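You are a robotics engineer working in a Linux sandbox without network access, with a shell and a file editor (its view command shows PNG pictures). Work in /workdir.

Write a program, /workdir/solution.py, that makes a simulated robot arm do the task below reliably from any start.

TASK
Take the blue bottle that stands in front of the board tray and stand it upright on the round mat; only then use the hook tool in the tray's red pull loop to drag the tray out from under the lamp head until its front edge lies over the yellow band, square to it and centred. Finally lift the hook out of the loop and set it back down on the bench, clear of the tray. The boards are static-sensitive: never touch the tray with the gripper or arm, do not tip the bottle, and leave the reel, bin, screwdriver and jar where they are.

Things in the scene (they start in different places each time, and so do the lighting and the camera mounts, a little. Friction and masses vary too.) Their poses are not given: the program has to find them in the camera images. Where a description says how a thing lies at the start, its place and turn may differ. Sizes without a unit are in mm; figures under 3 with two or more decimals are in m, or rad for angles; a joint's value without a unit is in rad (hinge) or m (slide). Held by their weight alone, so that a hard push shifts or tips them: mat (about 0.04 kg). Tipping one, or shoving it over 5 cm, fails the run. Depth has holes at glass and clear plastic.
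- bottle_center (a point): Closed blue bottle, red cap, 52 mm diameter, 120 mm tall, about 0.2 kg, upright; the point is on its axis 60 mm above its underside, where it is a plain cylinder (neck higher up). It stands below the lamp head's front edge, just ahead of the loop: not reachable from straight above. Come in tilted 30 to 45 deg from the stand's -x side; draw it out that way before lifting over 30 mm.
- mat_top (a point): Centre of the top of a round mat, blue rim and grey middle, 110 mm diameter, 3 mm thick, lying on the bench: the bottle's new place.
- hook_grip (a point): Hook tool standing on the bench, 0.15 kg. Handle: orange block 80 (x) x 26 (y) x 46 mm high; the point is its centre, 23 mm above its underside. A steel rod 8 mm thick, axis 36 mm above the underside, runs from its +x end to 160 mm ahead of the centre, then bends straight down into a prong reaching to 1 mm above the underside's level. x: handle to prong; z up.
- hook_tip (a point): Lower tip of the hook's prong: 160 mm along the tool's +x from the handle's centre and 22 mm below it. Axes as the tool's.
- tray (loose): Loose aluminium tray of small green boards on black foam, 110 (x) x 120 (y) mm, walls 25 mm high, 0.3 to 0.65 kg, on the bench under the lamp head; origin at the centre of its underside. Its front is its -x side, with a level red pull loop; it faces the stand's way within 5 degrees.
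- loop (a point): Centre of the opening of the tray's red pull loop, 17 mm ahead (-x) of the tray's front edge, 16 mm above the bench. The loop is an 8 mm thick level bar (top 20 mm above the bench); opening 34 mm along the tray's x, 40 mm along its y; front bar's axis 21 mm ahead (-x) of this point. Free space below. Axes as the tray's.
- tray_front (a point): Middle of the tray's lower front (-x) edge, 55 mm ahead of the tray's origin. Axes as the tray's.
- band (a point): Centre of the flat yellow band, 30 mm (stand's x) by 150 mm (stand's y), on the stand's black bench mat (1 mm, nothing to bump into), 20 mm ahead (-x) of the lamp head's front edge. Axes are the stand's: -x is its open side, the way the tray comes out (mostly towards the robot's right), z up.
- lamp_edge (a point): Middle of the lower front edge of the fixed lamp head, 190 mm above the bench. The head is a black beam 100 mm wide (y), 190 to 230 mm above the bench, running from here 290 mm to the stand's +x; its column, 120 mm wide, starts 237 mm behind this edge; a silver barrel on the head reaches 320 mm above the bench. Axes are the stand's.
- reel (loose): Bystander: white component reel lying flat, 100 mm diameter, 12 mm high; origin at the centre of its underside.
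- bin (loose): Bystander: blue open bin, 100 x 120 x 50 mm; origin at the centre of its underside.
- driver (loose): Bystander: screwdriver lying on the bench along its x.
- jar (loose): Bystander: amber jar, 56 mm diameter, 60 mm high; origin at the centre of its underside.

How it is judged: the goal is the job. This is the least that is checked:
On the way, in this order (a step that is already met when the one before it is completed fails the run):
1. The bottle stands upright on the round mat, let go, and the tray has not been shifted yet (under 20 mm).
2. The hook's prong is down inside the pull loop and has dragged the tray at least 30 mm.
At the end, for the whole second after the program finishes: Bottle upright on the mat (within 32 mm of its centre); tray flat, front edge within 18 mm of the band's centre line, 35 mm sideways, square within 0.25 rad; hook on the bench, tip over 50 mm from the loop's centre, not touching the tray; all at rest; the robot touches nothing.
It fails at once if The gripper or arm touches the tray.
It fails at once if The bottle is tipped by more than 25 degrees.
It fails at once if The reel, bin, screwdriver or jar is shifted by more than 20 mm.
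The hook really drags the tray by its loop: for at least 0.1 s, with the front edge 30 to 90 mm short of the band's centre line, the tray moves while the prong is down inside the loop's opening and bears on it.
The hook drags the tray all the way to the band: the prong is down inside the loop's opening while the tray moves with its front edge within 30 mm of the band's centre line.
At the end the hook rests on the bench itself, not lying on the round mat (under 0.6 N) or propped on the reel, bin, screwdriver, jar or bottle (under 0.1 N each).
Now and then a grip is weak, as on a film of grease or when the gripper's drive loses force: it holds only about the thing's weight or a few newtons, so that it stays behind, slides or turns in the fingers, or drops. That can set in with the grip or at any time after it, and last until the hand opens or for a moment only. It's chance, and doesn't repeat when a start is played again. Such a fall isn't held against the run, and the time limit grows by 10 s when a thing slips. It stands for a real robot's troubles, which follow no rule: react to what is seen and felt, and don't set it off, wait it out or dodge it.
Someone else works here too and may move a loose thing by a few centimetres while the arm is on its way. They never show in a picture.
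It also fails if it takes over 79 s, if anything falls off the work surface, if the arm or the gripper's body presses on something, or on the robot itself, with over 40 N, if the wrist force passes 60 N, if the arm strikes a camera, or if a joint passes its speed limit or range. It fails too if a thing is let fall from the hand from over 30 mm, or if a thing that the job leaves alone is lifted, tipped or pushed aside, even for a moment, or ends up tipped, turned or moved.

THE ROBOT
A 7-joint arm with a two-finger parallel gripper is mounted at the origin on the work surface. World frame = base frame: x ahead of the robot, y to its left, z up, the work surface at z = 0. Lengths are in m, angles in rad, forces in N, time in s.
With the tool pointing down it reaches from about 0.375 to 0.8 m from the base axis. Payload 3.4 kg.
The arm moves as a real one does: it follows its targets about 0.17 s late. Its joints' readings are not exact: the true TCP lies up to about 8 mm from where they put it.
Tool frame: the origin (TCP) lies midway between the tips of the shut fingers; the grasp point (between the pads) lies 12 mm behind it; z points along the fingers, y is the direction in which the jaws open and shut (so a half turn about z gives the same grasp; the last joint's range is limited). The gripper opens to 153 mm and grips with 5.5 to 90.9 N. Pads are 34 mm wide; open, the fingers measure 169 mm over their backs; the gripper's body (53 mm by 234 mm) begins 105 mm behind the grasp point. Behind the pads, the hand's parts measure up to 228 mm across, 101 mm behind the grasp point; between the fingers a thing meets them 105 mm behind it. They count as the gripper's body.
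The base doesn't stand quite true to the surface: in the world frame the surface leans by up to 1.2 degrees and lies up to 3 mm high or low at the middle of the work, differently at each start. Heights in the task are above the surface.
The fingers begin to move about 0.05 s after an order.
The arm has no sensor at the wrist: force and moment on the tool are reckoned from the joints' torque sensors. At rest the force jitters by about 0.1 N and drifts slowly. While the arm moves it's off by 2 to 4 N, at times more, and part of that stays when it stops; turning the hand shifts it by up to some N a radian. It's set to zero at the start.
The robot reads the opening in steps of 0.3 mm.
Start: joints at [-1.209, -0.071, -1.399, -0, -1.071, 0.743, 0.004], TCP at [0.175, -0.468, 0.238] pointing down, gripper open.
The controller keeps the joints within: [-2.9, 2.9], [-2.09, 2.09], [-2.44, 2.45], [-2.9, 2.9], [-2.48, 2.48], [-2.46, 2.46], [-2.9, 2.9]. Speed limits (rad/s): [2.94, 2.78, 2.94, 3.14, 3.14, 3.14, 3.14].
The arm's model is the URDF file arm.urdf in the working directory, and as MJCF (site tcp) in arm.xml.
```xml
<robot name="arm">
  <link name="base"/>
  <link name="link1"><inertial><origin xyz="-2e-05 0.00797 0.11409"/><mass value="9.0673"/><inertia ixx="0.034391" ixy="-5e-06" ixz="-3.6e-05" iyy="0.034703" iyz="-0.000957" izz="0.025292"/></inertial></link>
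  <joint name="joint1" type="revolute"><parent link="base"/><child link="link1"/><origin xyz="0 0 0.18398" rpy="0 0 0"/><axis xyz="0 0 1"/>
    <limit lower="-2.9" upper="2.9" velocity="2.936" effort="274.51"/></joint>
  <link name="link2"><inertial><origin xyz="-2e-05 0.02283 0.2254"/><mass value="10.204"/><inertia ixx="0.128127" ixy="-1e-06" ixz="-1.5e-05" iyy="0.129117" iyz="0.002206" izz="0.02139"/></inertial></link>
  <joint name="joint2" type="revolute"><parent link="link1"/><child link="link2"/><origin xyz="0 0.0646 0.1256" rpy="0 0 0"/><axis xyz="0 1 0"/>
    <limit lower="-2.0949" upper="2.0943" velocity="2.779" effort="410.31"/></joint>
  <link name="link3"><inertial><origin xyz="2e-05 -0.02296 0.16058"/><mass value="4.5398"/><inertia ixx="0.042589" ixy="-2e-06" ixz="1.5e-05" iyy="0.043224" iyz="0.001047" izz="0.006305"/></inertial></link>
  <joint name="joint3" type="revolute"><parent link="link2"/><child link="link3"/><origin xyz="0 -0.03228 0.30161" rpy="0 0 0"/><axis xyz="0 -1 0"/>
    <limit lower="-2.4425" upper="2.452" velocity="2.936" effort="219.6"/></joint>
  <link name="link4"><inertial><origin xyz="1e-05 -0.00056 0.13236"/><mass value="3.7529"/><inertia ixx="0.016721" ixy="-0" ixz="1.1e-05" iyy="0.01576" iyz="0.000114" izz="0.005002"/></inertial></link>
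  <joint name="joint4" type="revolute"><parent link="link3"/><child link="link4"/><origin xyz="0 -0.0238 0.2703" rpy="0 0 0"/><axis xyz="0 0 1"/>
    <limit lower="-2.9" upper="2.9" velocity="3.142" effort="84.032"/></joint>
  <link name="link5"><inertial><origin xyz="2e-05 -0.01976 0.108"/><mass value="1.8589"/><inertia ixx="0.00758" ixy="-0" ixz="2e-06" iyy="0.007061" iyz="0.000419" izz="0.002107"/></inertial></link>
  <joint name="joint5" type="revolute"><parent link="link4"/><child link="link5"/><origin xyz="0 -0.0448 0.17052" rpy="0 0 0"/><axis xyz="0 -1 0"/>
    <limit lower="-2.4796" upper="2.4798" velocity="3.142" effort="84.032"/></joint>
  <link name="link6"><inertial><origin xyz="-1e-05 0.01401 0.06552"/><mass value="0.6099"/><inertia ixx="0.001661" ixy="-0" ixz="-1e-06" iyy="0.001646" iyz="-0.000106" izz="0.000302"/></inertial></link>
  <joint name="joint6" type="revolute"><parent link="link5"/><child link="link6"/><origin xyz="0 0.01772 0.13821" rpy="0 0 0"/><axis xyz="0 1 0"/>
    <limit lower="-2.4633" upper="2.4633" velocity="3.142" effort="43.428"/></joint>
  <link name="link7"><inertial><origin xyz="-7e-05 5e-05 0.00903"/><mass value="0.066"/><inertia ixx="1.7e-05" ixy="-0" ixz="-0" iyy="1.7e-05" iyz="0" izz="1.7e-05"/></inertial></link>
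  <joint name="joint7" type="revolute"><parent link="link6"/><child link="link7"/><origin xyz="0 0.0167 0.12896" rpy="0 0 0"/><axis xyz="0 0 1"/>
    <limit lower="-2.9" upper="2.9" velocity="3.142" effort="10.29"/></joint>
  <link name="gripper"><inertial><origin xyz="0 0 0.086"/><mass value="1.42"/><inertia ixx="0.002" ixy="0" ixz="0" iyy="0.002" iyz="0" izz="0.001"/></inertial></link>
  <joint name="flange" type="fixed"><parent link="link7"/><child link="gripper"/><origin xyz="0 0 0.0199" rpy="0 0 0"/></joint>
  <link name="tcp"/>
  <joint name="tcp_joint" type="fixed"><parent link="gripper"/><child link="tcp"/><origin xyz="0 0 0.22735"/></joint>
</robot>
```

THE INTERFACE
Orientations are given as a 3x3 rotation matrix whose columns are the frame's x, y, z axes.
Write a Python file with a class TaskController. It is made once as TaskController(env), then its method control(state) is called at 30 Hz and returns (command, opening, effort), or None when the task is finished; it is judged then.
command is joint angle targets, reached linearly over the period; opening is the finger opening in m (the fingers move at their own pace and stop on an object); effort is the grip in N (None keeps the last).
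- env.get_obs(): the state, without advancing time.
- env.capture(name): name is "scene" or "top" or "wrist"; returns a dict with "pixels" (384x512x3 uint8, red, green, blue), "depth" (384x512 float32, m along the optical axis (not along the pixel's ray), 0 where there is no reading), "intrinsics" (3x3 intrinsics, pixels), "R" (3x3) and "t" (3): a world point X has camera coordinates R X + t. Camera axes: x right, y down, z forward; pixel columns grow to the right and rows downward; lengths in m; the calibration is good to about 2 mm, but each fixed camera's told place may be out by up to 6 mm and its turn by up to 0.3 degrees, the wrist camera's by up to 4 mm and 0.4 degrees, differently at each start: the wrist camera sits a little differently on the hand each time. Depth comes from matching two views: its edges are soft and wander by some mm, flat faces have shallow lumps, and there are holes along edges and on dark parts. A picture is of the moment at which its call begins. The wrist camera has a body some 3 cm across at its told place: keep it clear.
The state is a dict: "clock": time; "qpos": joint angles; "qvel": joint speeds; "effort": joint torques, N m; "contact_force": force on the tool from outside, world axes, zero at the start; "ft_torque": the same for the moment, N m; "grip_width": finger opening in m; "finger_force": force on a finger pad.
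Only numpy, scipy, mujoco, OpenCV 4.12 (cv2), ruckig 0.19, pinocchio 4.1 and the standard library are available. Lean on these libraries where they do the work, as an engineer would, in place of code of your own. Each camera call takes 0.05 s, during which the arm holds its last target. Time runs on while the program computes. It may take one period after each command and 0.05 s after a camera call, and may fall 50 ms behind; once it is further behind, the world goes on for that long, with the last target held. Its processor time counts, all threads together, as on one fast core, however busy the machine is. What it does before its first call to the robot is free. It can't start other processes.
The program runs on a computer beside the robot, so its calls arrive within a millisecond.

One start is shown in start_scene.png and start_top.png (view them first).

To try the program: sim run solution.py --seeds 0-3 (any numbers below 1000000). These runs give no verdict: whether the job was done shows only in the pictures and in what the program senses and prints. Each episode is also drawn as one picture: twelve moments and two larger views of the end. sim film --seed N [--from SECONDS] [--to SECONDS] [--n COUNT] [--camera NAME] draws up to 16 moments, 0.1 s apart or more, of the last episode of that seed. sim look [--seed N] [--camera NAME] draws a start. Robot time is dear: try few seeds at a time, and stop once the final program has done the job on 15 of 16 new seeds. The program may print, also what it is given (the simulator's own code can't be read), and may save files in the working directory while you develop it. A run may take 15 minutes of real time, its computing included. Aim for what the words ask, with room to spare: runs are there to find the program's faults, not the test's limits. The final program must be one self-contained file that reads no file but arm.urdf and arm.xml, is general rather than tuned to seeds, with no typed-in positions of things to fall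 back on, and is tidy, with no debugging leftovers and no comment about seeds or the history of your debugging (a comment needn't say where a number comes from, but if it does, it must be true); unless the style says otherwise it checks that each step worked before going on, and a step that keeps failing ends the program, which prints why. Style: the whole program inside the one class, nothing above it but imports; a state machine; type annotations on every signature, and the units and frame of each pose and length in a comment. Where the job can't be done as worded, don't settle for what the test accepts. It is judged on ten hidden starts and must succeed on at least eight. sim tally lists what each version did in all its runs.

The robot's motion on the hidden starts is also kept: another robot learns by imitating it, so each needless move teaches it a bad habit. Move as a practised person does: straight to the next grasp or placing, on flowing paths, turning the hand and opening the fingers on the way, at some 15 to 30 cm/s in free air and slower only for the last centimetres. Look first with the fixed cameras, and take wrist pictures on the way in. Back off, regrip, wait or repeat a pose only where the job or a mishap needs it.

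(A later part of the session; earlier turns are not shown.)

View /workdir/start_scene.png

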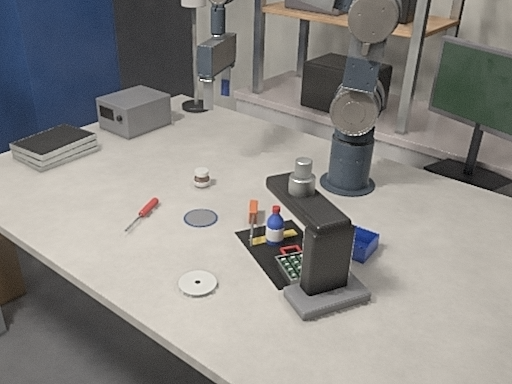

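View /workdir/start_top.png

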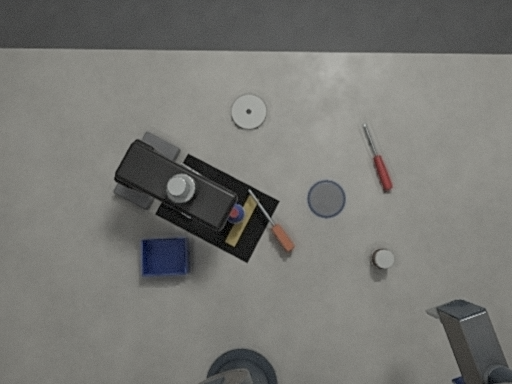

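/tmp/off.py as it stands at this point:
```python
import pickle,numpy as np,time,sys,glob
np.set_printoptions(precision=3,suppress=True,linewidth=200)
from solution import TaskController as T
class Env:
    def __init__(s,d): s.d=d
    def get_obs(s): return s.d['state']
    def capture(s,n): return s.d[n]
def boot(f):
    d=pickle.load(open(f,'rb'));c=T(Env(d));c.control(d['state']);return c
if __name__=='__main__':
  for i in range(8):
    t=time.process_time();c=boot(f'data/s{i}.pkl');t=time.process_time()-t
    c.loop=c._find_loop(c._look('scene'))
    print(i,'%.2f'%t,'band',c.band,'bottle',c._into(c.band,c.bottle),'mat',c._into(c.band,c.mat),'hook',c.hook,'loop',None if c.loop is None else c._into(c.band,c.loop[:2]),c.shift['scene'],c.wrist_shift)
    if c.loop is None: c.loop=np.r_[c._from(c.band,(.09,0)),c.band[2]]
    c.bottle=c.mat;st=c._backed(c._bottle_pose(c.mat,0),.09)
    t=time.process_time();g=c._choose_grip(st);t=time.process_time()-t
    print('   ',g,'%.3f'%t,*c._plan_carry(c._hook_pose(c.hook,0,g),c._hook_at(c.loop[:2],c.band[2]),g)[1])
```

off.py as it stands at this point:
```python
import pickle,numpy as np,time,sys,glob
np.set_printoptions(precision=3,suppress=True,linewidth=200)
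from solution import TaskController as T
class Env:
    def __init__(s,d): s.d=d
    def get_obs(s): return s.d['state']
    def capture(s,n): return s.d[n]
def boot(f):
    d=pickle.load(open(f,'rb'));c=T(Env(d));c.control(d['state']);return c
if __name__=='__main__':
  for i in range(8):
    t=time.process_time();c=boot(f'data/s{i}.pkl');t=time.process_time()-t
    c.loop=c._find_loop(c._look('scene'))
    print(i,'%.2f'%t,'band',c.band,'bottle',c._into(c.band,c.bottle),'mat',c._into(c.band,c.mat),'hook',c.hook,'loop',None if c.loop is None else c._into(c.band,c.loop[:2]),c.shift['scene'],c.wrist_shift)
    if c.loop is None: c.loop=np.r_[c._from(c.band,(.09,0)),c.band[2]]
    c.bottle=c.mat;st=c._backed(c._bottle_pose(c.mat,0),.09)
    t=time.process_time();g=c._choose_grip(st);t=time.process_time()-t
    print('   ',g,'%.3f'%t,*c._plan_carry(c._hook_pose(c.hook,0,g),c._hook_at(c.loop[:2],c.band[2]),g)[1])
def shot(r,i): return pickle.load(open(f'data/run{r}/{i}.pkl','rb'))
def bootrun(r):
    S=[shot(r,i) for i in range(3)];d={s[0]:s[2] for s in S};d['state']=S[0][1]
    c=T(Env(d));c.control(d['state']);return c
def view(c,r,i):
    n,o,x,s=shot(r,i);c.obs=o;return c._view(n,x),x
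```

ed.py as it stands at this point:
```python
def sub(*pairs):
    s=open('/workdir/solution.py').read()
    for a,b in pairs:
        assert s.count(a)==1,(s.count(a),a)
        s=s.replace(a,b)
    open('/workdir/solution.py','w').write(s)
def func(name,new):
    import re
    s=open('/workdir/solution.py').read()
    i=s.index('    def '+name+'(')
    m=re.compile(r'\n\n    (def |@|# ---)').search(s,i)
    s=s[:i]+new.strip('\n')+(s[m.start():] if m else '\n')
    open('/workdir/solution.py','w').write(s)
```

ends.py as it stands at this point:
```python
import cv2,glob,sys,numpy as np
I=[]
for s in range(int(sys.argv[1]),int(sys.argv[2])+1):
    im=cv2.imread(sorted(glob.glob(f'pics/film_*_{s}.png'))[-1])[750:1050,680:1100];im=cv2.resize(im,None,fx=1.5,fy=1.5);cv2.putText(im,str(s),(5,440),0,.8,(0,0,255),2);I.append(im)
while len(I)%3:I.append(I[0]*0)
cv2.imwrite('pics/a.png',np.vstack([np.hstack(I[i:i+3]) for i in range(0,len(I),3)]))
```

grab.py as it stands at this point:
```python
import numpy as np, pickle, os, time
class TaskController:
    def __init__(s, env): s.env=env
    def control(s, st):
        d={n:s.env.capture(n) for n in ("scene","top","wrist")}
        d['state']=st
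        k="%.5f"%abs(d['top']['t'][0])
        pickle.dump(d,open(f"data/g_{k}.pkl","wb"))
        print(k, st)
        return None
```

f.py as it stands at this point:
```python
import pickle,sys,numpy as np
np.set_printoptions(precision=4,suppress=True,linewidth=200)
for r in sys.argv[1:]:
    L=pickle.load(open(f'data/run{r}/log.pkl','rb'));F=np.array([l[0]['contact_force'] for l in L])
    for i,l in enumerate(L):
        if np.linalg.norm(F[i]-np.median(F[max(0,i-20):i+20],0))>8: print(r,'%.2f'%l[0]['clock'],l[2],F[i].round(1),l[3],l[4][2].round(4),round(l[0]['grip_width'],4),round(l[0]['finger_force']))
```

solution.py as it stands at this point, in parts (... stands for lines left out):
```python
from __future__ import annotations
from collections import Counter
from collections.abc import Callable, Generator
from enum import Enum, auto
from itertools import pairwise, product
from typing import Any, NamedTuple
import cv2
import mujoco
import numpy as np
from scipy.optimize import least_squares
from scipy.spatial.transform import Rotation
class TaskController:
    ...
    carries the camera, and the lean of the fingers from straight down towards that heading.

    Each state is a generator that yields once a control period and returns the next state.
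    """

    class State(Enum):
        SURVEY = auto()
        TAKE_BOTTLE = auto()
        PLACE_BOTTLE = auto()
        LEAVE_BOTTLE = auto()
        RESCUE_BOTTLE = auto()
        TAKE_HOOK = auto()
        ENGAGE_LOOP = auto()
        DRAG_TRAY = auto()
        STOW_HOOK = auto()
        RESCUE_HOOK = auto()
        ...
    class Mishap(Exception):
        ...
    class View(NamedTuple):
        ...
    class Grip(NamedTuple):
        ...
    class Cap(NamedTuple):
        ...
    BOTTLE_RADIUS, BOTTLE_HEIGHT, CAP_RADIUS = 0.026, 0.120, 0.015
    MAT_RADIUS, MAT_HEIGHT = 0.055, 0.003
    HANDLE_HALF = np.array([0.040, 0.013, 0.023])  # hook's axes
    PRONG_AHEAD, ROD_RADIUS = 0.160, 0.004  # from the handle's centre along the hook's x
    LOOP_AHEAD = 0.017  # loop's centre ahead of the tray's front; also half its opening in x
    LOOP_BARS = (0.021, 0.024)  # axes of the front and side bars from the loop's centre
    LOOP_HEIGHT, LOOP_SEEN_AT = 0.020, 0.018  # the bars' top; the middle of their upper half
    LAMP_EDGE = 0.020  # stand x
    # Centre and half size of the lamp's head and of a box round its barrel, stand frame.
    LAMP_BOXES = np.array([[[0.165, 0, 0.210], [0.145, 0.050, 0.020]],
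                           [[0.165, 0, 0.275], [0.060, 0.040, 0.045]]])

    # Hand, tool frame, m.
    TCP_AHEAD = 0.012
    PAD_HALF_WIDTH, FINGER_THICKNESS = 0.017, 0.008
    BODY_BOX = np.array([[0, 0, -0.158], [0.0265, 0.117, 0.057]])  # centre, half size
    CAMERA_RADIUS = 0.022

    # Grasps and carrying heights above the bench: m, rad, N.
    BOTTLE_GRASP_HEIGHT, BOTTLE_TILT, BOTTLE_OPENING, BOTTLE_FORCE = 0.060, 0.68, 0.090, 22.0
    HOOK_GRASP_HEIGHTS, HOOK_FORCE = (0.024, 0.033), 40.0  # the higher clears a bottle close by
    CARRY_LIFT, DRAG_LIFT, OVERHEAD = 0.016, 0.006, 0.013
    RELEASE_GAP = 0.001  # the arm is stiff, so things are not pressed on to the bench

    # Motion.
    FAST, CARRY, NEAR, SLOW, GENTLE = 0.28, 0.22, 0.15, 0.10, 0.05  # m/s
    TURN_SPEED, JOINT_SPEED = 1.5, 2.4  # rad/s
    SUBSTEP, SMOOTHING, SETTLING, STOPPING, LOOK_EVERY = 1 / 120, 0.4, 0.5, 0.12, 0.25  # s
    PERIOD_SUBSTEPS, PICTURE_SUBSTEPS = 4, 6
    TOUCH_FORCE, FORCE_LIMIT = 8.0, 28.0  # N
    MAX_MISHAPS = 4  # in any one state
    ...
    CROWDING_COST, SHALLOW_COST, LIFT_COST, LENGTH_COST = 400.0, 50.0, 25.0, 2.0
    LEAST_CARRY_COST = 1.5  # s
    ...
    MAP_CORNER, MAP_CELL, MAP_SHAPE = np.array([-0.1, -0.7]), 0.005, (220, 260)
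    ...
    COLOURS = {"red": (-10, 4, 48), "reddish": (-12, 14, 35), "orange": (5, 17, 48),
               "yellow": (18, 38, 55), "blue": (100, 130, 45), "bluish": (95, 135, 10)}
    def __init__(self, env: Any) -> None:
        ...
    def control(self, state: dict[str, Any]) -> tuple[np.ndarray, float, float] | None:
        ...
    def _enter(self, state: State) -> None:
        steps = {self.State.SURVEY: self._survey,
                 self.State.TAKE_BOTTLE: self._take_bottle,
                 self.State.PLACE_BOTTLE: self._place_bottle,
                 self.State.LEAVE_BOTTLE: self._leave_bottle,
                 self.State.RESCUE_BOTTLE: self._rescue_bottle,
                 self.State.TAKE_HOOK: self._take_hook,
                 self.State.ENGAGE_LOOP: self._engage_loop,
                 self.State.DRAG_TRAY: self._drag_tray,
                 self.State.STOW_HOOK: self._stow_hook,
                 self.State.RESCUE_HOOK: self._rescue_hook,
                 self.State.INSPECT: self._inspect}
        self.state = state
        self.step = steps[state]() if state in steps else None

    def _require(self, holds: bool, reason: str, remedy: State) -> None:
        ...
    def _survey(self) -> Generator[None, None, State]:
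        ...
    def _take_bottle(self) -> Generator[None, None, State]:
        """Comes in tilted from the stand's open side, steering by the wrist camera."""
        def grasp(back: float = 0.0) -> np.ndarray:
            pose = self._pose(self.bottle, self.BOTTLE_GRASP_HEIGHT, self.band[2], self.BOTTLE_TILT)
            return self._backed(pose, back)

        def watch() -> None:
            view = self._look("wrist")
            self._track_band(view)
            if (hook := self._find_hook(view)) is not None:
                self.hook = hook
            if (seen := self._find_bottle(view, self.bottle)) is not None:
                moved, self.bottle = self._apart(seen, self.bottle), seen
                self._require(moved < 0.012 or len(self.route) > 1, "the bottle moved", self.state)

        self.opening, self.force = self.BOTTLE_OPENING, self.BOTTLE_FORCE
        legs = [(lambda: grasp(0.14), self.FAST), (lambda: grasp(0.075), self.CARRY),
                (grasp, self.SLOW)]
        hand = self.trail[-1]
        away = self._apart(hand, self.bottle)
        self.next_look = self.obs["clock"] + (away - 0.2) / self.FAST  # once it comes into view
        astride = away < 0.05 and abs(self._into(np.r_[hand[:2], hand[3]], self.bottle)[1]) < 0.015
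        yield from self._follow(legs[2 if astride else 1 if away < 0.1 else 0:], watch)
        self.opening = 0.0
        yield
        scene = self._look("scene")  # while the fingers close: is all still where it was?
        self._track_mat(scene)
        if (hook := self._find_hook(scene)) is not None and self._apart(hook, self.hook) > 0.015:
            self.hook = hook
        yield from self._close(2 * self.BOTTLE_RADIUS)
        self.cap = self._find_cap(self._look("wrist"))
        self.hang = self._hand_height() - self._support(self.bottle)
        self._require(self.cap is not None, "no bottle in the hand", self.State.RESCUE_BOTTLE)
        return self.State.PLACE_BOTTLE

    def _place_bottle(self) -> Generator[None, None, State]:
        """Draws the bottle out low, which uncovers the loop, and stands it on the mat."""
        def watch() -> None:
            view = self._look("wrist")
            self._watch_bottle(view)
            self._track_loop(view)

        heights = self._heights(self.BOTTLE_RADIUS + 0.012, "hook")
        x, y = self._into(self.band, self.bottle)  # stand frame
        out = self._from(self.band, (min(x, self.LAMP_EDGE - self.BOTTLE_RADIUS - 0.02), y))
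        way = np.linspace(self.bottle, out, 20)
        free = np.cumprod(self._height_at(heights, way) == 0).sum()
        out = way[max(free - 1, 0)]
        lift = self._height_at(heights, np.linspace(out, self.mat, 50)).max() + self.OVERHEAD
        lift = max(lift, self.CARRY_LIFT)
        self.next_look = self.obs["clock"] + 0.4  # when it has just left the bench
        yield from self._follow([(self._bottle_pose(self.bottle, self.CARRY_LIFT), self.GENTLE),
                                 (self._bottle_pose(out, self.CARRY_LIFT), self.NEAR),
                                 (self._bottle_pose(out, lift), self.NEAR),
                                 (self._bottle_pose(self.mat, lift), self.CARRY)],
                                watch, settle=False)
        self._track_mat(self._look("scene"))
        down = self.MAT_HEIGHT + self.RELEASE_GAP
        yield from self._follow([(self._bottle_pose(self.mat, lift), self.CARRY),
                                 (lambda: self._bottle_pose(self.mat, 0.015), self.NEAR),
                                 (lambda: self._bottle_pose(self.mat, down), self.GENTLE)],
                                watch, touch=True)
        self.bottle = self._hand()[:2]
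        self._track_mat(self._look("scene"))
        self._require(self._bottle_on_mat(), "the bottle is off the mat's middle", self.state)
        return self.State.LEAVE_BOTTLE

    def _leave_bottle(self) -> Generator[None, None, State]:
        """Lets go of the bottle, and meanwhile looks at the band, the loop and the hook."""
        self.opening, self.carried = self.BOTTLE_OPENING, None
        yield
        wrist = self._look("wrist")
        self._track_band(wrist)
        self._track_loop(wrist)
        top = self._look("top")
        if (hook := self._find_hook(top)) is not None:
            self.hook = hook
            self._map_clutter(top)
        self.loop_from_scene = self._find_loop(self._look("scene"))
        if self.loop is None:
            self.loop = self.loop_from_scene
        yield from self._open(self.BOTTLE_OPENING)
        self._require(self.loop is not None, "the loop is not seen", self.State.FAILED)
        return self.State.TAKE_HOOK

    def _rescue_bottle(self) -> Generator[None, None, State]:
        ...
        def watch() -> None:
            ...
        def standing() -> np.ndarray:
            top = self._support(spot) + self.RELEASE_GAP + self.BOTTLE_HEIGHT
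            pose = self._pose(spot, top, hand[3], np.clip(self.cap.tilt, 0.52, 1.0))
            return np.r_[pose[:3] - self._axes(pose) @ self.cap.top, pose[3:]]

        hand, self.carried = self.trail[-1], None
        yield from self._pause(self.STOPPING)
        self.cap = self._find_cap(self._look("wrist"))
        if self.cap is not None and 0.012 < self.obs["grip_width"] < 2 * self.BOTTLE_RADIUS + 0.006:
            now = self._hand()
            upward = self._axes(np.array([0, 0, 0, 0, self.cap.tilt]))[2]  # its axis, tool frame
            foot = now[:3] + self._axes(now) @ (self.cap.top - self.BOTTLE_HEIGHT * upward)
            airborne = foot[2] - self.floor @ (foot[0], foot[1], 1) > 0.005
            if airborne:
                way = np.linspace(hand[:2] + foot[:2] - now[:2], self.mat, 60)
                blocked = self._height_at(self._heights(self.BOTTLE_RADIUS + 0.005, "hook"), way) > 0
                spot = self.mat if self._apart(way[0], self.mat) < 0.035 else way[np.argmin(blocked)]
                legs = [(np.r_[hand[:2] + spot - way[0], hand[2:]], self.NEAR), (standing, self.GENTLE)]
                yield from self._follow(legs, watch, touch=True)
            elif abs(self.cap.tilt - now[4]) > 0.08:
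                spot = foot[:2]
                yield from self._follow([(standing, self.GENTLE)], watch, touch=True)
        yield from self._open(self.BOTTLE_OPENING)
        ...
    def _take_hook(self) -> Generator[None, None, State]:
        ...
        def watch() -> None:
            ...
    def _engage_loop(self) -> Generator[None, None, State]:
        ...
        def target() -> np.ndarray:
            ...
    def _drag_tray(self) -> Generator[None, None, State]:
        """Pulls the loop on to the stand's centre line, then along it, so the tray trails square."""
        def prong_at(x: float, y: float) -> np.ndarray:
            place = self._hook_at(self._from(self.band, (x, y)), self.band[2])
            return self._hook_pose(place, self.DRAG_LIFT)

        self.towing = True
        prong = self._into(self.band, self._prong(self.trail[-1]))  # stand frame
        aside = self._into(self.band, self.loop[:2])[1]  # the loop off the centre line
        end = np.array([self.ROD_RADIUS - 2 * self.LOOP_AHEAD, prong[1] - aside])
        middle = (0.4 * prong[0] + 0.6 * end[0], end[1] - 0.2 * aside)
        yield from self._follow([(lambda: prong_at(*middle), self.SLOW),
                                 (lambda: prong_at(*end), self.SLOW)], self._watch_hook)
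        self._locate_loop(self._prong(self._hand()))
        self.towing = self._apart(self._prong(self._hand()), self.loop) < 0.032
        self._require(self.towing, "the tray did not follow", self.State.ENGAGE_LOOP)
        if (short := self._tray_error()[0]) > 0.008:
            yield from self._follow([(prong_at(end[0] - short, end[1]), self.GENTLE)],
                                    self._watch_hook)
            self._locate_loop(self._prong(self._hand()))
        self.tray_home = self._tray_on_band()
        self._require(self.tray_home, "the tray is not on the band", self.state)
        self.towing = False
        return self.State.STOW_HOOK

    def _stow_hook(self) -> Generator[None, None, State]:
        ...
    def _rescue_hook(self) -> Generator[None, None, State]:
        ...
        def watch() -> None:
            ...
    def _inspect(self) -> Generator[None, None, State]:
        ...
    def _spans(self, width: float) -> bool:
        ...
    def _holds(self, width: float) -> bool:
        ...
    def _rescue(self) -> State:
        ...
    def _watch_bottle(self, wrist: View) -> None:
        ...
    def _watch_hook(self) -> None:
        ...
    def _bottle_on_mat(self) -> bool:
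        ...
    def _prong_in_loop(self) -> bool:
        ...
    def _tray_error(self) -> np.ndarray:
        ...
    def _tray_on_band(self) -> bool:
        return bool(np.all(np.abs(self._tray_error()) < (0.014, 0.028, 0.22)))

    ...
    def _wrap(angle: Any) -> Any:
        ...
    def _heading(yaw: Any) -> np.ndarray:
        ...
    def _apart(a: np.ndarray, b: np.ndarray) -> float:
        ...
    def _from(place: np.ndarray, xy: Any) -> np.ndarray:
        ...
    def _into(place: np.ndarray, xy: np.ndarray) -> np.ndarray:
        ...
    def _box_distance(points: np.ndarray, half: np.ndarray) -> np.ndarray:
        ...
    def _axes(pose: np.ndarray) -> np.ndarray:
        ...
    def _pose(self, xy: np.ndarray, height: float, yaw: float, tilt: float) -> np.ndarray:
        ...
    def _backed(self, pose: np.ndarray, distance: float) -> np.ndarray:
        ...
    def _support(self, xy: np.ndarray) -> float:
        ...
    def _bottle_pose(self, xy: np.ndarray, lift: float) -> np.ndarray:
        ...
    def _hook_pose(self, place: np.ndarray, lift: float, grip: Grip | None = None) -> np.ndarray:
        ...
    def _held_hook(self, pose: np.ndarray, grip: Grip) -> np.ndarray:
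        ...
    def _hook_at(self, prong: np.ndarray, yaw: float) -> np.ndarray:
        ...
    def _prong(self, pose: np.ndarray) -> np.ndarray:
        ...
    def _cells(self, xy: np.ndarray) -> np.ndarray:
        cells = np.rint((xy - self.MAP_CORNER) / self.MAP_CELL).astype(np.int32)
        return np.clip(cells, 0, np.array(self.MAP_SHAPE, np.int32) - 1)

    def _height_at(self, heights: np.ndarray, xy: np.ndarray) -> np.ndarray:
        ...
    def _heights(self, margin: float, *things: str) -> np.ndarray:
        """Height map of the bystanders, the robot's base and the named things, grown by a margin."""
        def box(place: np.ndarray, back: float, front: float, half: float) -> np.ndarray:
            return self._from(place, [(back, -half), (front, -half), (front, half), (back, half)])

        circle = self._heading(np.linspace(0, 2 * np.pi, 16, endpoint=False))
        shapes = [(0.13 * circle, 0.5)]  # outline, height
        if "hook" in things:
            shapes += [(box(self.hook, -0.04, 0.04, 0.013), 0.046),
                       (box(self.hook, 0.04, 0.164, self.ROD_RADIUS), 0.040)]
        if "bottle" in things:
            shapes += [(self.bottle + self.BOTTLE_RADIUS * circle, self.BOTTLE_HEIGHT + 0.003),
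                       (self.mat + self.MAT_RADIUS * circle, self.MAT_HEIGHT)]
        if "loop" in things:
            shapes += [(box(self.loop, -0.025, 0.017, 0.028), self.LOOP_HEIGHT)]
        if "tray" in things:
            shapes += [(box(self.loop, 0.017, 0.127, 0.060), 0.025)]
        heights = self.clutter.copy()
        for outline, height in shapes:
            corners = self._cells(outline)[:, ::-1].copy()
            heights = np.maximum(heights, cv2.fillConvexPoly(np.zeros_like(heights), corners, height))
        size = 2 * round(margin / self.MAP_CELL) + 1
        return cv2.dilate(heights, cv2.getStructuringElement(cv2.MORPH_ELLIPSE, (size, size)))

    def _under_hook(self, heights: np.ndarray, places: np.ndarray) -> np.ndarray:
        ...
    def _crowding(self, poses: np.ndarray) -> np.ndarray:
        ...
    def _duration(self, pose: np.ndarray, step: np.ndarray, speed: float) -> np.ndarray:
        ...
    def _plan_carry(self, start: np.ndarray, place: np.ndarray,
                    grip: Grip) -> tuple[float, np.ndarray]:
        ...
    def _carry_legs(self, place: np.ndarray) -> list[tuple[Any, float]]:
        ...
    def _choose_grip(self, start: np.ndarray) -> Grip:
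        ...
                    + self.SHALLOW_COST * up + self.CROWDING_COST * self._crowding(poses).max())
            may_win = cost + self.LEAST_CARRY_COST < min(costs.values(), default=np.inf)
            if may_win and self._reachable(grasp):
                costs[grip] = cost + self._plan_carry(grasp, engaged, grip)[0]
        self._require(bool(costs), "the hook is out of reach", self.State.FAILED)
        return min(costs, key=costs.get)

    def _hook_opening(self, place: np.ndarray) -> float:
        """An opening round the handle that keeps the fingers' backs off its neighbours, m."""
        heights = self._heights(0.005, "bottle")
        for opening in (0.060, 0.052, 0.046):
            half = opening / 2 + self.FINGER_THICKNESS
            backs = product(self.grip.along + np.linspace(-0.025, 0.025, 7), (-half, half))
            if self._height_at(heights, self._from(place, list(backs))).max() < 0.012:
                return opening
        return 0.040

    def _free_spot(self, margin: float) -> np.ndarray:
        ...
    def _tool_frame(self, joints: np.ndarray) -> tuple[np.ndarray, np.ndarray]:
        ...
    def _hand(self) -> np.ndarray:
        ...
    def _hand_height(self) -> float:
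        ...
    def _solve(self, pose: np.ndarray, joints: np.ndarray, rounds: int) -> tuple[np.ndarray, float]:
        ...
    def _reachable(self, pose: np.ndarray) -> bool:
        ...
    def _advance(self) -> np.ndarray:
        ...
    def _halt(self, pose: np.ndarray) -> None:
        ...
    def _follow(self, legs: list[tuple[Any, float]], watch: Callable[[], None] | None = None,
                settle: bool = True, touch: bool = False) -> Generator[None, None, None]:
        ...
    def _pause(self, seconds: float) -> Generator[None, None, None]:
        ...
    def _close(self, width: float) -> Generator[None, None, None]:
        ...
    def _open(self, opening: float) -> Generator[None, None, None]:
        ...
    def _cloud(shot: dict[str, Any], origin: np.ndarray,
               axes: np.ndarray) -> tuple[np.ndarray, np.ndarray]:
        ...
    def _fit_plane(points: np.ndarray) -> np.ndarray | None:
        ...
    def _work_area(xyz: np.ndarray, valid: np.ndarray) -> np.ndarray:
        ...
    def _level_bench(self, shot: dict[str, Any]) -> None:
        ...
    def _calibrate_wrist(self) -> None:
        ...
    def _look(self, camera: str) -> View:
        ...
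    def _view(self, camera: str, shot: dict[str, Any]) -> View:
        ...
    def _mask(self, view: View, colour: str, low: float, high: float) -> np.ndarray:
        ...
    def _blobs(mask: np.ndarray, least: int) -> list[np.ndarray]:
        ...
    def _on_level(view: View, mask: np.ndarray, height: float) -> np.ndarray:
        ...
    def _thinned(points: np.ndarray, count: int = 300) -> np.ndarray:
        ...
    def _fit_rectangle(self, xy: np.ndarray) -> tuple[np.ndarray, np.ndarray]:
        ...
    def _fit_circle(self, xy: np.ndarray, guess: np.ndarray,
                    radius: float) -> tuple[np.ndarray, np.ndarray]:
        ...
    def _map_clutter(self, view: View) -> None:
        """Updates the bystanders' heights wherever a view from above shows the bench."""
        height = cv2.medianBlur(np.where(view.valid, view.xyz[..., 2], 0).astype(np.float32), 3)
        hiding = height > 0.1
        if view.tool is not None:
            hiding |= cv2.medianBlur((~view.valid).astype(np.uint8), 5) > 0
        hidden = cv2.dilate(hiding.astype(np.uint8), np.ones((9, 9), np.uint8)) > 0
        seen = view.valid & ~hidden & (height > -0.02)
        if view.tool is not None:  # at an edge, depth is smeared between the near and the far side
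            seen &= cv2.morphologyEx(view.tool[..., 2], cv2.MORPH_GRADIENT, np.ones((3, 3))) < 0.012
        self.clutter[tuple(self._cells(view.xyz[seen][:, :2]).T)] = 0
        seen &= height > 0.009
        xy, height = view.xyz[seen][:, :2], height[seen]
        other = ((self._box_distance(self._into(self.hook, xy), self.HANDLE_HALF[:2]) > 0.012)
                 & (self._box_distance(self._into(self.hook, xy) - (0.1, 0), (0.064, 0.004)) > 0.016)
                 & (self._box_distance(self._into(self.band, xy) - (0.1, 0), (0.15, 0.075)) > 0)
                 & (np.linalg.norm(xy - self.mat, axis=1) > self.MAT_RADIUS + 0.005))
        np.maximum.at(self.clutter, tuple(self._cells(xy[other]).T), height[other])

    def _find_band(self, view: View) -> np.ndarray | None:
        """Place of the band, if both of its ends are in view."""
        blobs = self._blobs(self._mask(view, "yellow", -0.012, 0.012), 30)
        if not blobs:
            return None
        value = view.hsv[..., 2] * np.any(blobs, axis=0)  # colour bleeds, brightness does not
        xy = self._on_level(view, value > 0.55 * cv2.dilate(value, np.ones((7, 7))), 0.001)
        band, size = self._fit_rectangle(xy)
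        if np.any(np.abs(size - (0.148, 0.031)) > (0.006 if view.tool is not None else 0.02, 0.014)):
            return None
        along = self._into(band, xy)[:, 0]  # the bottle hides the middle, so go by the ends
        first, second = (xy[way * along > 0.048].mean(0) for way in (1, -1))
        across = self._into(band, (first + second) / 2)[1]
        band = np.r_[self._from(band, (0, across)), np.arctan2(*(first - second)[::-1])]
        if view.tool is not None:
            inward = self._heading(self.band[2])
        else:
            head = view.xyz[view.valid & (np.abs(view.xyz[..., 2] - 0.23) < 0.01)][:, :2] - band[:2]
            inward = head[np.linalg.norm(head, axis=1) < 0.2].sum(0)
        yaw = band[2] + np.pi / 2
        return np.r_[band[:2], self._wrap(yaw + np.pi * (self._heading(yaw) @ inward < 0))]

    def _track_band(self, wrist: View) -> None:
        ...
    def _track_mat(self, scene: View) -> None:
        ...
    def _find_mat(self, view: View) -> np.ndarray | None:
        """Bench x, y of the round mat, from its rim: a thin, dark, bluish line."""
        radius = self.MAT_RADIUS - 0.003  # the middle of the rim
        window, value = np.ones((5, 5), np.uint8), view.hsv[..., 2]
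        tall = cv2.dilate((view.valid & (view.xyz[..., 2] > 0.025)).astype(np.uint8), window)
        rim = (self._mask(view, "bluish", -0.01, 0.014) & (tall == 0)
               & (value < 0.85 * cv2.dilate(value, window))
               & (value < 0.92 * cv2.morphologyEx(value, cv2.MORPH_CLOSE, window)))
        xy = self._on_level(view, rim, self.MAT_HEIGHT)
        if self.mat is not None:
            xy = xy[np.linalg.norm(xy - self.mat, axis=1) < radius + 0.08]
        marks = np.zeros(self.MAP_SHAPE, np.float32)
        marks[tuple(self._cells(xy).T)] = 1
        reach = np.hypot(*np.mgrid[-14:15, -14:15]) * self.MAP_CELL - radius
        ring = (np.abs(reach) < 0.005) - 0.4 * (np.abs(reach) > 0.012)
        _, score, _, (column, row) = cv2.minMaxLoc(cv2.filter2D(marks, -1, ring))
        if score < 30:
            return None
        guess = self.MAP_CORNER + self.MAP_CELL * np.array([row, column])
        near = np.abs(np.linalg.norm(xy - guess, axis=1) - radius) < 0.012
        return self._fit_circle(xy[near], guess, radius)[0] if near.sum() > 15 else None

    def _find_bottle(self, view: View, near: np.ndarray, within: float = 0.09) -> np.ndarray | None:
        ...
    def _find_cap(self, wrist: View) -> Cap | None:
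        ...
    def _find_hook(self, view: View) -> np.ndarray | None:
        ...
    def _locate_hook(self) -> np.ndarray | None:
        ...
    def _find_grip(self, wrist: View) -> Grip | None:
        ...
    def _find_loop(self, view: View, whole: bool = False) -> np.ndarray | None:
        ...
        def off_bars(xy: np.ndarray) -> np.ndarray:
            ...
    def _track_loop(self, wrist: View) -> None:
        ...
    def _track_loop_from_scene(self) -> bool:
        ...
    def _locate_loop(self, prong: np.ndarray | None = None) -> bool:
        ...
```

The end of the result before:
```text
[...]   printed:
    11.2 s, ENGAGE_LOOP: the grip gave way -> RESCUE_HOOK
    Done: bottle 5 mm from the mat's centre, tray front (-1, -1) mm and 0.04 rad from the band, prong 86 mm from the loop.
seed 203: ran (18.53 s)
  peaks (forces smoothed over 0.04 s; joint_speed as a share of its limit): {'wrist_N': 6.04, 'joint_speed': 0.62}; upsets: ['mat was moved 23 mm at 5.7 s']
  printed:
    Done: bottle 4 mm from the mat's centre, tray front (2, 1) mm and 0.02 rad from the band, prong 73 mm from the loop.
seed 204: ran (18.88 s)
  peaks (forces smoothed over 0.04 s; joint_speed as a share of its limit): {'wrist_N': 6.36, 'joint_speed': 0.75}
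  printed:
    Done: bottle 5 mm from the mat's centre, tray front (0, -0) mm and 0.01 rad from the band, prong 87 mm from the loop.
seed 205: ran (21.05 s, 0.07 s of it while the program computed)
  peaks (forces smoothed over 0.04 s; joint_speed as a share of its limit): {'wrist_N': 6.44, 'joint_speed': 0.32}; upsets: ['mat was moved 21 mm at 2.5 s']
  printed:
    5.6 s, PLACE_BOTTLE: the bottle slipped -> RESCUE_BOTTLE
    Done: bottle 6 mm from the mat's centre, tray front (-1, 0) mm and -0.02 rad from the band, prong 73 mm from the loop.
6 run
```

```bash
cd /workdir; sed -i 's/print(k, st)/print("key",k)/' grab.py; for s in 200 300-323; do sim run grab.py --seeds $s | awk '/^seed/{s=$2;sub(":","",s)} /^ *key/{system("mv data/g_"$2".pkl data/s"s".pkl")}'; done; cat > v11.py <<'E'
from off import *
import cv2,io,contextlib
T.MAX_MISHAPS=0
for f in sorted(glob.glob('data/s*.pkl')):
    c=boot(f);v=c._look('top');b=c._blobs(c._mask(v,'yellow',-.012,.012),30)
    val=v.hsv[...,2]*np.any(b,0);k=val>.55*cv2.dilate(val,np.ones((7,7)));o=c._blobs(c._mask(v,'orange',.036,.065),60)[0]
    print(f[5:-4],c.state.name,'band',c._fit_rectangle(c._on_level(v,k,.001))[1],[int(x.sum()) for x in b],'S',np.percentile(v.hsv[k,1],50),'handle',c._fit_rectangle(v.xyz[o][:,:2])[1],o.sum(),end=' ')
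    if c.bottle is not None:
        bt=c._find_bottle(v,c.bottle);print(c.band,'hook',c._into(c.band,c.hook[:2]),round(c._wrap(c.hook[2]),2),'bottle',c._into(c.band,c.bottle),bt is not None and round(c._apart(bt,c.bottle),3),c.shift['scene'],end='')
    print()
c=boot('data/s200.pkl');v=c._look('top');im=c.env.d['top']['pixels'][...,::-1];m=im.copy();m[c._mask(v,'yellow',-.012,.012)]=(0,255,0)
cv2.imwrite('pics/a.png',cv2.resize(np.hstack([im,m]),None,fx=1.8,fy=1.8))
E
OMP_NUM_THREADS=1 python3 v11.py
```

View /workdir/pics/a.png

```text
s0 SURVEY band [0.147 0.032] [648] S 78.0 handle [0.072 0.022] 200 [0.534 0.076 1.052] hook [-0.266 -0.098] 1.99 bottle [0.019 0.023] 0.015 [ 0.01  -0.001]
s1 SURVEY band [0.148 0.032] [600] S 79.0 handle [0.077 0.023] 220 [0.561 0.053 1.381] hook [-0.375  0.045] 1.9 bottle [ 0.018 -0.017] 0.008 [-0.007  0.008]
s2 SURVEY band [0.149 0.031] [494] S 89.0 handle [0.074 0.024] 222 [ 0.492 -0.041  1.076] hook [-0.239 -0.016] 0.41 bottle [0.025 0.014] 0.018 [ 0.004 -0.01 ]
0.0 s, SURVEY: the band is not seen; this step keeps failing -> FAILED
s200 FAILED band [0.119 0.031] [396] S 84.0 handle [0.075 0.023] 220 
s3 SURVEY band [0.148 0.032] [587] S 85.0 handle [0.076 0.024] 227 [0.587 0.088 1.252] hook [-0.172  0.018] -2.18 bottle [ 0.033 -0.008] 0.018 [-0.005 -0.006]
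s300 SURVEY band [0.149 0.032] [561] S 73.0 handle [0.074 0.027] 249 [ 0.459 -0.042  1.129] hook [-0.19   0.015] 0.27 bottle [ 0.026 -0.003] 0.02 [-0.005 -0.002]
s301 SURVEY band [0.15  0.031] [541] S 81.0 handle [0.074 0.025] 210 [ 0.461 -0.019  1.38 ] hook [-0.073  0.023] -0.03 bottle [0.034 0.008] 0.017 [ 0.    -0.014]
s302 SURVEY band [0.149 0.031] [624] S 89.0 handle [0.077 0.026] 261 [0.489 0.085 1.25 ] hook [-0.36  -0.001] -0.62 bottle [0.033 0.024] 0.014 [ 0.004 -0.009]
s303 SURVEY band [0.149 0.032] [591] S 80.0 handle [0.076 0.023] 226 [0.443 0.12  1.141] hook [-0.31  -0.085] -1.08 bottle [0.016 0.003] 0.008 [0.006 0.003]
s304 SURVEY band [0.149 0.032] [568] S 71.5 handle [0.075 0.023] 239 [ 0.547 -0.014  1.263] hook [-0.182  0.076] 0.65 bottle [ 0.013 -0.014] 0.016 [-0.006  0.009]
s305 SURVEY band [0.149 0.031] [555] S 78.0 handle [0.073 0.022] 212 [0.542 0.103 1.243] hook [-0.267  0.05 ] -2.01 bottle [0.017 0.007] 0.004 [-0.004  0.001]
s306 SURVEY band [0.149 0.032] [554] S 77.0 handle [0.078 0.022] 230 [0.467 0.009 1.352] hook [-0.349  0.054] 0.99 bottle [ 0.012 -0.001] 0.004 [-0.005  0.005]
s307 SURVEY band [0.149 0.031] [656] S 82.0 handle [0.074 0.023] 224 [0.512 0.035 1.365] hook [-0.139  0.027] 0.09 bottle [ 0.014 -0.002] 0.009 [0.004 0.005]
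s308 SURVEY band [0.148 0.031] [561] S 81.0 handle [0.075 0.022] 218 [ 0.492 -0.048  1.224] hook [-0.079  0.014] -0.03 bottle [ 0.027 -0.004] 0.016 [-0.007 -0.003]
s309 SURVEY band [0.149 0.031] [716] S 82.0 handle [0.075 0.022] 213 [0.558 0.1   1.263] hook [-0.299 -0.036] 1.23 bottle [ 0.037 -0.002] 0.011 [-0.001 -0.007]
s310 SURVEY band [0.149 0.031] [574] S 86.0 handle [0.075 0.021] 213 [0.578 0.105 1.289] hook [-0.196  0.055] -1.89 bottle [ 0.016 -0.002] 0.013 [0.008 0.004]
s311 SURVEY band [0.149 0.031] [630] S 78.0 handle [0.075 0.024] 233 [0.584 0.079 1.299] hook [-0.236 -0.003] 1.27 bottle [ 0.023 -0.002] 0.006 [ 0.001 -0.004]
s312 SURVEY band [0.149 0.032] [712] S 90.0 handle [0.078 0.023] 227 [ 0.458 -0.057  1.056] hook [-0.18  -0.058] -1.24 bottle [0.04  0.015] 0.028 [-0.006 -0.012]
s313 SURVEY band [0.148 0.031] [544] S 84.0 handle [0.075 0.023] 212 [0.56  0.14  1.188] hook [-0.277 -0.075] 0.06 bottle [0.01  0.006] 0.009 [0.003 0.007]
s314 SURVEY band [0.148 0.032] [591] S 76.0 handle [0.077 0.024] 218 [0.542 0.141 1.253] hook [-0.374 -0.022] -1.93 bottle [0.034 0.003] 0.007 [-0.005 -0.004]
s315 SURVEY band [0.15  0.031] [654] S 84.0 handle [0.076 0.024] 234 [0.511 0.104 1.307] hook [-0.276  0.019] -1.75 bottle [ 0.033 -0.003] 0.009 [-0.005 -0.01 ]
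s316 SURVEY band [0.148 0.032] [540] S 75.0 handle [0.076 0.024] 227 [ 0.521 -0.036  1.224] hook [-0.117  0.006] -2.53 bottle [0.023 0.004] 0.016 [-0.006  0.002]
s317 SURVEY band [0.149 0.031] [656] S 78.0 handle [0.077 0.022] 198 [0.608 0.026 1.33 ] hook [-0.182  0.14 ] 1.11 bottle [0.026 0.001] 0.017 [-0.01   0.002]
s318 SURVEY band [0.147 0.032] [626] S 80.0 handle [0.074 0.021] 206 [0.587 0.021 1.08 ] hook [-0.042  0.084] -1.87 bottle [0.028 0.005] 0.013 [-0.004 -0.001]
s319 SURVEY band [0.148 0.031] [614] S 88.0 handle [0.076 0.023] 225 [0.492 0.183 1.146] hook [-0.49  -0.153] 1.9 bottle [ 0.021 -0.003] 0.006 [-0.     0.005]
s320 SURVEY band [0.148 0.032] [589] S 78.0 handle [0.074 0.027] 246 [0.55  0.18  1.274] hook [-0.517 -0.046] 0.6 bottle [0.021 0.011] 0.005 [0.    0.003]
s321 SURVEY band [0.15  0.031] [591] S 81.0 handle [0.078 0.023] 236 [0.456 0.051 1.298] hook [-0.352 -0.048] 1.24 bottle [0.021 0.008] 0.005 [-0.008 -0.   ]
s322 SURVEY band [0.148 0.032] [650] S 78.0 handle [0.077 0.025] 235 [0.566 0.137 1.138] hook [-0.25   0.051] -1.55 bottle [0.027 0.008] 0.001 [-0.003 -0.002]
s323 SURVEY band [0.149 0.031] [563] S 74.0 handle [0.078 0.024] 247 [ 0.442 -0.026  1.311] hook [-0.307  0.033] 0.61 bottle [0.027 0.001] 0.016 [-0.004 -0.011]
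s4 SURVEY band [0.149 0.031] [590] S 85.0 handle [0.078 0.022] 218 [ 0.551 -0.011  1.071] hook [-0.095  0.093] -0.09 bottle [ 0.033 -0.001] 0.019 [-0.007 -0.005]
s5 SURVEY band [0.149 0.031] [502] S 85.0 handle [0.075 0.025] 225 [ 0.518 -0.028  1.146] hook [-0.123  0.022] -1.6 bottle [0.016 0.009] 0.004 [-0.009  0.   ]
s6 SURVEY band [0.149 0.032] [691] S 87.0 handle [0.076 0.022] 223 [0.462 0.141 1.187] hook [-0.458 -0.07 ] 1.27 bottle [ 0.03  -0.016] 0.007 [-0.011 -0.004]
s7 SURVEY band [0.149 0.032] [635] S 83.0 handle [0.075 0.024] 234 [0.53  0.009 1.138] hook [-0.182 -0.015] -1.98 bottle [0.028 0.01 ] 0.015 [ 0.005 -0.005]
0.0 s, SURVEY: the band is not seen; this step keeps failing -> FAILED
```

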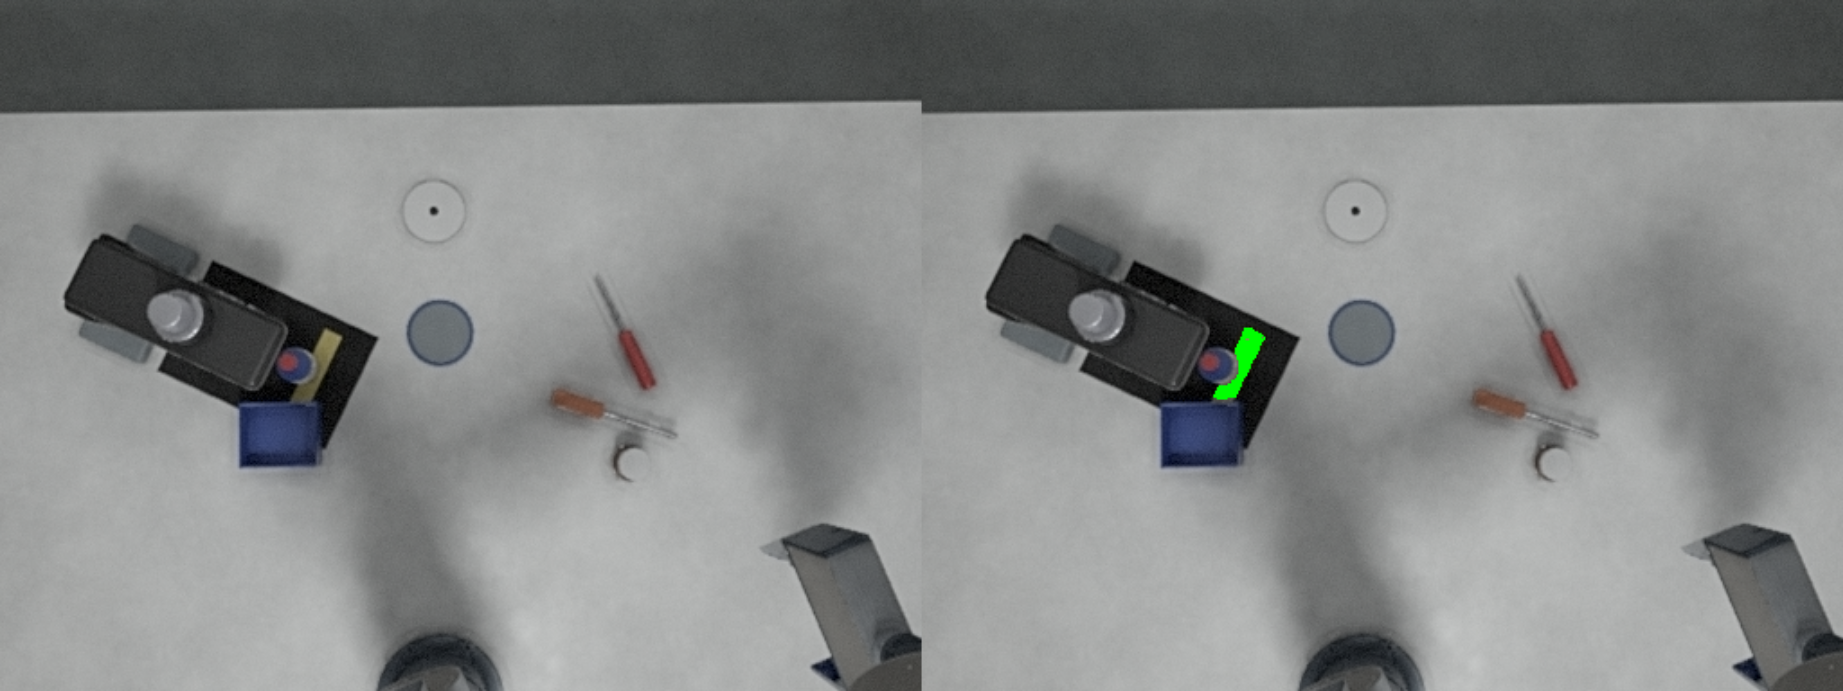

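```bash
cd /workdir; cp solution.py old.py; cat > e14.py <<'E'
from ed import *
sub(('''        if np.any(np.abs(size - (0.148, 0.031)) > (0.006 if view.tool is not None else 0.02, 0.014)):
            return None
        along = self._into(band, xy)[:, 0]  # the bottle hides the middle, so go by the ends
        first, second = (xy[way * along > 0.048].mean(0) for way in (1, -1))
        across = self._into(band, (first + second) / 2)[1]
        band = np.r_[self._from(band, (0, across)), np.arctan2(*(first - second)[::-1])]
''','''        hidden, misfit = self.BAND_SIZE - size
        if not -0.006 < hidden < 0.07 or abs(misfit) > 0.014:
            return None
        along = self._into(band, xy)[:, 0]
        if hidden < 0.006:  # the bottle hides the middle, so go by the ends
            first, second = (xy[way * along > 0.048].mean(0) for way in (1, -1))
            across = self._into(band, (first + second) / 2)[1]
            band = np.r_[self._from(band, (0, across)), np.arctan2(*(first - second)[::-1])]
        else:  # go by the true end: the one with bare bench in view beyond it
            x, y = self._into(band, view.xyz[view.valid & (view.xyz[..., 2] < 0.008)][:, :2]).T
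            ends = [way for way in (1, -1)
                    if np.sum((np.abs(way * x - size[0] / 2 - 0.011) < 0.005) & (np.abs(y) < 0.015))
                    > 0.5 * len(xy) * 0.01 / size[0]]
            if len(ends) != 1 or abs(misfit) > 0.004:
                return None
            band[:2] = self._from(band, (-ends[0] * hidden / 2, 0))
'''),('if both of its ends are in view','if at least one of its ends is in view'),
('''    LAMP_EDGE = ''','''    BAND_SIZE = np.array([0.148, 0.031])  # length and width as a rectangle fit reads them
    TRAY_LENGTH, TRAY_HALF_WIDTH = 0.110, 0.060
    LAMP_EDGE = '''),
('box(self.loop, 0.017, 0.127, 0.060), 0.025)]','box(self.loop, 0.017, 0.017 + self.TRAY_LENGTH, self.TRAY_HALF_WIDTH), 0.025)]'),
('''        cells = np.rint((xy - self.MAP_CORNER) / self.MAP_CELL).astype(np.int32)
''','''        """Map cells of bench points. The map moves with the top camera's correction."""
        cells = np.rint((xy - self.MAP_CORNER - self.shift["top"]) / self.MAP_CELL).astype(np.int32)
'''),('guess = self.MAP_CORNER + self.MAP_CELL','guess = self.MAP_CORNER + self.shift["top"] + self.MAP_CELL'),
('''        other = ((self''','''        by_stand = self._box_distance(self._into(self.band, xy) - (0.1, 0), (0.15, 0.085)) < 0
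        other = ((self'''),
('''                 & (self._box_distance(self._into(self.band, xy) - (0.1, 0), (0.15, 0.075)) > 0)
''','''                 & ~(by_stand & (np.abs(height - 0.05) > 0.012))  # there, only the bin's rim counts
                 & (np.linalg.norm(xy - self.bottle, axis=1) > self.BOTTLE_RADIUS + 0.016)
'''),
('''        heights = self._heights(0.005, "bottle")
        for opening in (0.060, 0.052, 0.046):
            half = opening / 2 + self.FINGER_THICKNESS
            backs = product(self.grip.along + np.linspace(-0.025, 0.025, 7), (-half, half))
            if self._height_at(heights, self._from(place, list(backs))).max() < 0.012:
                return opening
        return 0.040
''','''        return self._widest(np.r_[self._from(place, (self.grip.along, 0)), place[2]],
                            self.HOOK_OPENINGS, self._heights(0.005, "bottle") > 0.006)

    def _bottle_opening(self) -> float:
        """The same for the bottle, where the fingertips stay higher, m."""
        return self._widest(np.r_[self.bottle, self.band[2]], self.BOTTLE_OPENINGS,
                            self._heights(0.005, "hook") > 0.03)

    def _tray_offset(self) -> float:
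        """Stand y at which the tray is to end: centred, unless it would shove a bystander there."""
        edges = np.array(list(product(np.linspace(0, self.TRAY_LENGTH, 23),
                                      np.linspace(-1, 1, 25) * self.TRAY_HALF_WIDTH)))
        heights = self._heights(0.005)
        return min(sorted(np.arange(-6, 7) * 0.004, key=abs), key=lambda offset: np.count_nonzero(
            self._height_at(heights, self._from(self.band, edges + (0, offset)))))
'''.replace('edges','footprint')),
('''    def _hook_opening(self''','''    def _widest(self, place: np.ndarray, openings: tuple[float, ...], blocked: np.ndarray) -> float:
        """The first opening, m, at which fingers over a place miss the blocked cells of the map."""
        for opening in openings:
            half = opening / 2 + self.FINGER_THICKNESS
            backs = list(product(np.linspace(-0.025, 0.025, 7), (-half, half)))
            if not self._height_at(blocked, self._from(place, backs)).any():
                break
        return opening

    def _hook_opening(self'''),
('''    BOTTLE_GRASP_HEIGHT, BOTTLE_TILT, BOTTLE_OPENING, BOTTLE_FORCE = 0.060, 0.68, 0.090, 22.0
''','''    BOTTLE_GRASP_HEIGHT, BOTTLE_TILT, BOTTLE_FORCE = 0.060, 0.68, 22.0
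    BOTTLE_OPENINGS, HOOK_OPENINGS = (0.090, 0.078, 0.068), (0.060, 0.052, 0.046, 0.040)
'''),
('self.opening, self.force = self.BOTTLE_OPENING, ','self.opening, self.force = self._bottle_opening(), '),
('self.opening, self.carried = self.BOTTLE_OPENING, None','self.opening, self.carried = self._bottle_opening(), None'),
('''        yield from self._open(self.BOTTLE_OPENING)
        self._require''','''        yield from self._open(self.opening)
        self._require'''),
('''        yield from self._open(self.BOTTLE_OPENING)
''','''        self.bottle = self._hand()[:2]
        yield from self._open(self._bottle_opening())
'''),
('''        aside = self._into(self.band, self.loop[:2])[1]  # the loop off the centre line
''','''        loop_y = self._into(self.band, self.loop[:2])[1]
        aside = loop_y - self._tray_offset()  # the loop off the line on which it is to end
        if abs(aside) > 0.012:  # steer from the loop's corner, where the prong cannot slide
            prong = np.array([prong[0] - 0.008, loop_y - 0.014 * np.sign(aside)])
'''),
('''        yield from self._follow([(lambda: prong_at(*middle), self.SLOW),
''','''        yield from self._follow([(lambda: prong_at(*prong), self.GENTLE),
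                                 (lambda: prong_at(*middle), self.SLOW),
'''),('(0.014, 0.028, 0.22)','(0.014, 0.030, 0.22)'),
)
s=open('solution.py').read().replace('''23),
                                      np.linspace''','''23),
                                          np.linspace''');open('solution.py','w').write(s)
E
python3 e14.py; cat > v12.py <<'E'
from off import *
import off,old,solution,os
def ghosts(c):
    P=c._into(c.band,np.argwhere(c.clutter>0)*.005+c.MAP_CORNER+c.shift['top']);P=P[(abs(P[:,0]-.08)<.15)&(abs(P[:,1])<.08)];return len(P),P[np.argsort(abs(P[:,1]))[:1]]
for f in sorted(glob.glob('data/s*.pkl')):
    c=boot(f);print(f[5:-4],c.state.name,*ghosts(c),c._bottle_opening(),c._tray_offset(),end=' ')
    if '200' in f: print(c.band,c._into(c.band,c.bottle),c._into(c.band,c._find_loop(c._look('scene'))[:2]),end='')
    c.loop=np.r_[c._from(c.band,(.1,0)),c.band[2]];c.bottle=c.mat;st=c._backed(c._bottle_pose(c.mat,0),.105);g=c._choose_grip(st)
    w=c._plan_carry(c._hook_pose(c.hook,0,g),c._hook_at(c.loop[:2],c.band[2]),g)[1];W=np.vstack([np.linspace(a,b,10) for a,b in zip(w,w[1:])])
    print(tuple(g),'lift',w[:,2]-g.up,'crowd %.3f %.3f'%(c._crowding(W).max(),c._crowding(np.linspace(c._hook_pose(c.hook,0,g),c._hook_pose(c.hook,.135,g),8)).max()))
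for r in list(range(17))+[109]:
    c=bootrun(r);B=[];G=[]
    for i in range(3,len(os.listdir(f'data/run{r}'))-2):
        cam,_,_,st=shot(r,i)
        if cam=='wrist' and st in('TAKE_BOTTLE','LEAVE_BOTTLE'):
            v=view(c,r,i)[0]
            if (b:=c._find_band(v)) is not None: B.append(str(((b-c.band_from_top)*1e3).round().astype(int)));c._track_band(v)
        if cam=='scene' and st=='PLACE_BOTTLE': c.bottle=c.mat=m if (m:=c._find_mat(view(c,r,i)[0])) is not None else c.mat
        if (cam,st) in (('top','LEAVE_BOTTLE'),('wrist','TAKE_HOOK')):
            v=view(c,r,i)[0]
            if (h:=c._find_hook(v)) is not None: c.hook=h;c._map_clutter(v);G.append(ghosts(c)[0])
    print(r,G,c._tray_offset(),*B)
E
OMP_NUM_THREADS=1 python3 v12.py
```

```text
s0 SURVEY 0 [] 0.09 0.0 (1, 0.26, 0.005, 0.024) lift [0.016 0.033 0.033 0.033] crowd 0.000 0.000
s1 SURVEY 0 [] 0.09 0.0 (-1, 0.0, 0.005, 0.033) lift [0.016 0.016 0.033 0.033] crowd 0.000 0.000
s2 SURVEY 0 [] 0.09 0.0 (1, 0.26, 0.005, 0.024) lift [0.016 0.033 0.033 0.033] crowd 0.000 0.000
0.0 s, SURVEY: the band is not seen -> SURVEY
0.0 s, SURVEY: the band is not seen -> SURVEY
0.0 s, SURVEY: the band is not seen -> SURVEY
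0.0 s, SURVEY: the band is not seen -> SURVEY
0.0 s, SURVEY: the band is not seen; this step keeps failing -> FAILED
Traceback (most recent call last):
  File "/workdir/v12.py", line 6, in <module>
    c=boot(f);print(f[5:-4],c.state.name,*ghosts(c),c._bottle_opening(),c._tray_offset(),end=' ')
                                          ~~~~~~^^^
  File "/workdir/v12.py", line 4, in ghosts
    P=c._into(c.band,np.argwhere(c.clutter>0)*.005+c.MAP_CORNER+c.shift['top']);P=P[(abs(P[:,0]-.08)<.15)&(abs(P[:,1])<.08)];return len(P),P[np.argsort(abs(P[:,1]))[:1]]
  File "/workdir/solution.py", line 574, in _into
    c, s = np.cos(place[2]), np.sin(place[2])
                  ~~~~~^^^
TypeError: 'NoneType' object is not subscriptable
```

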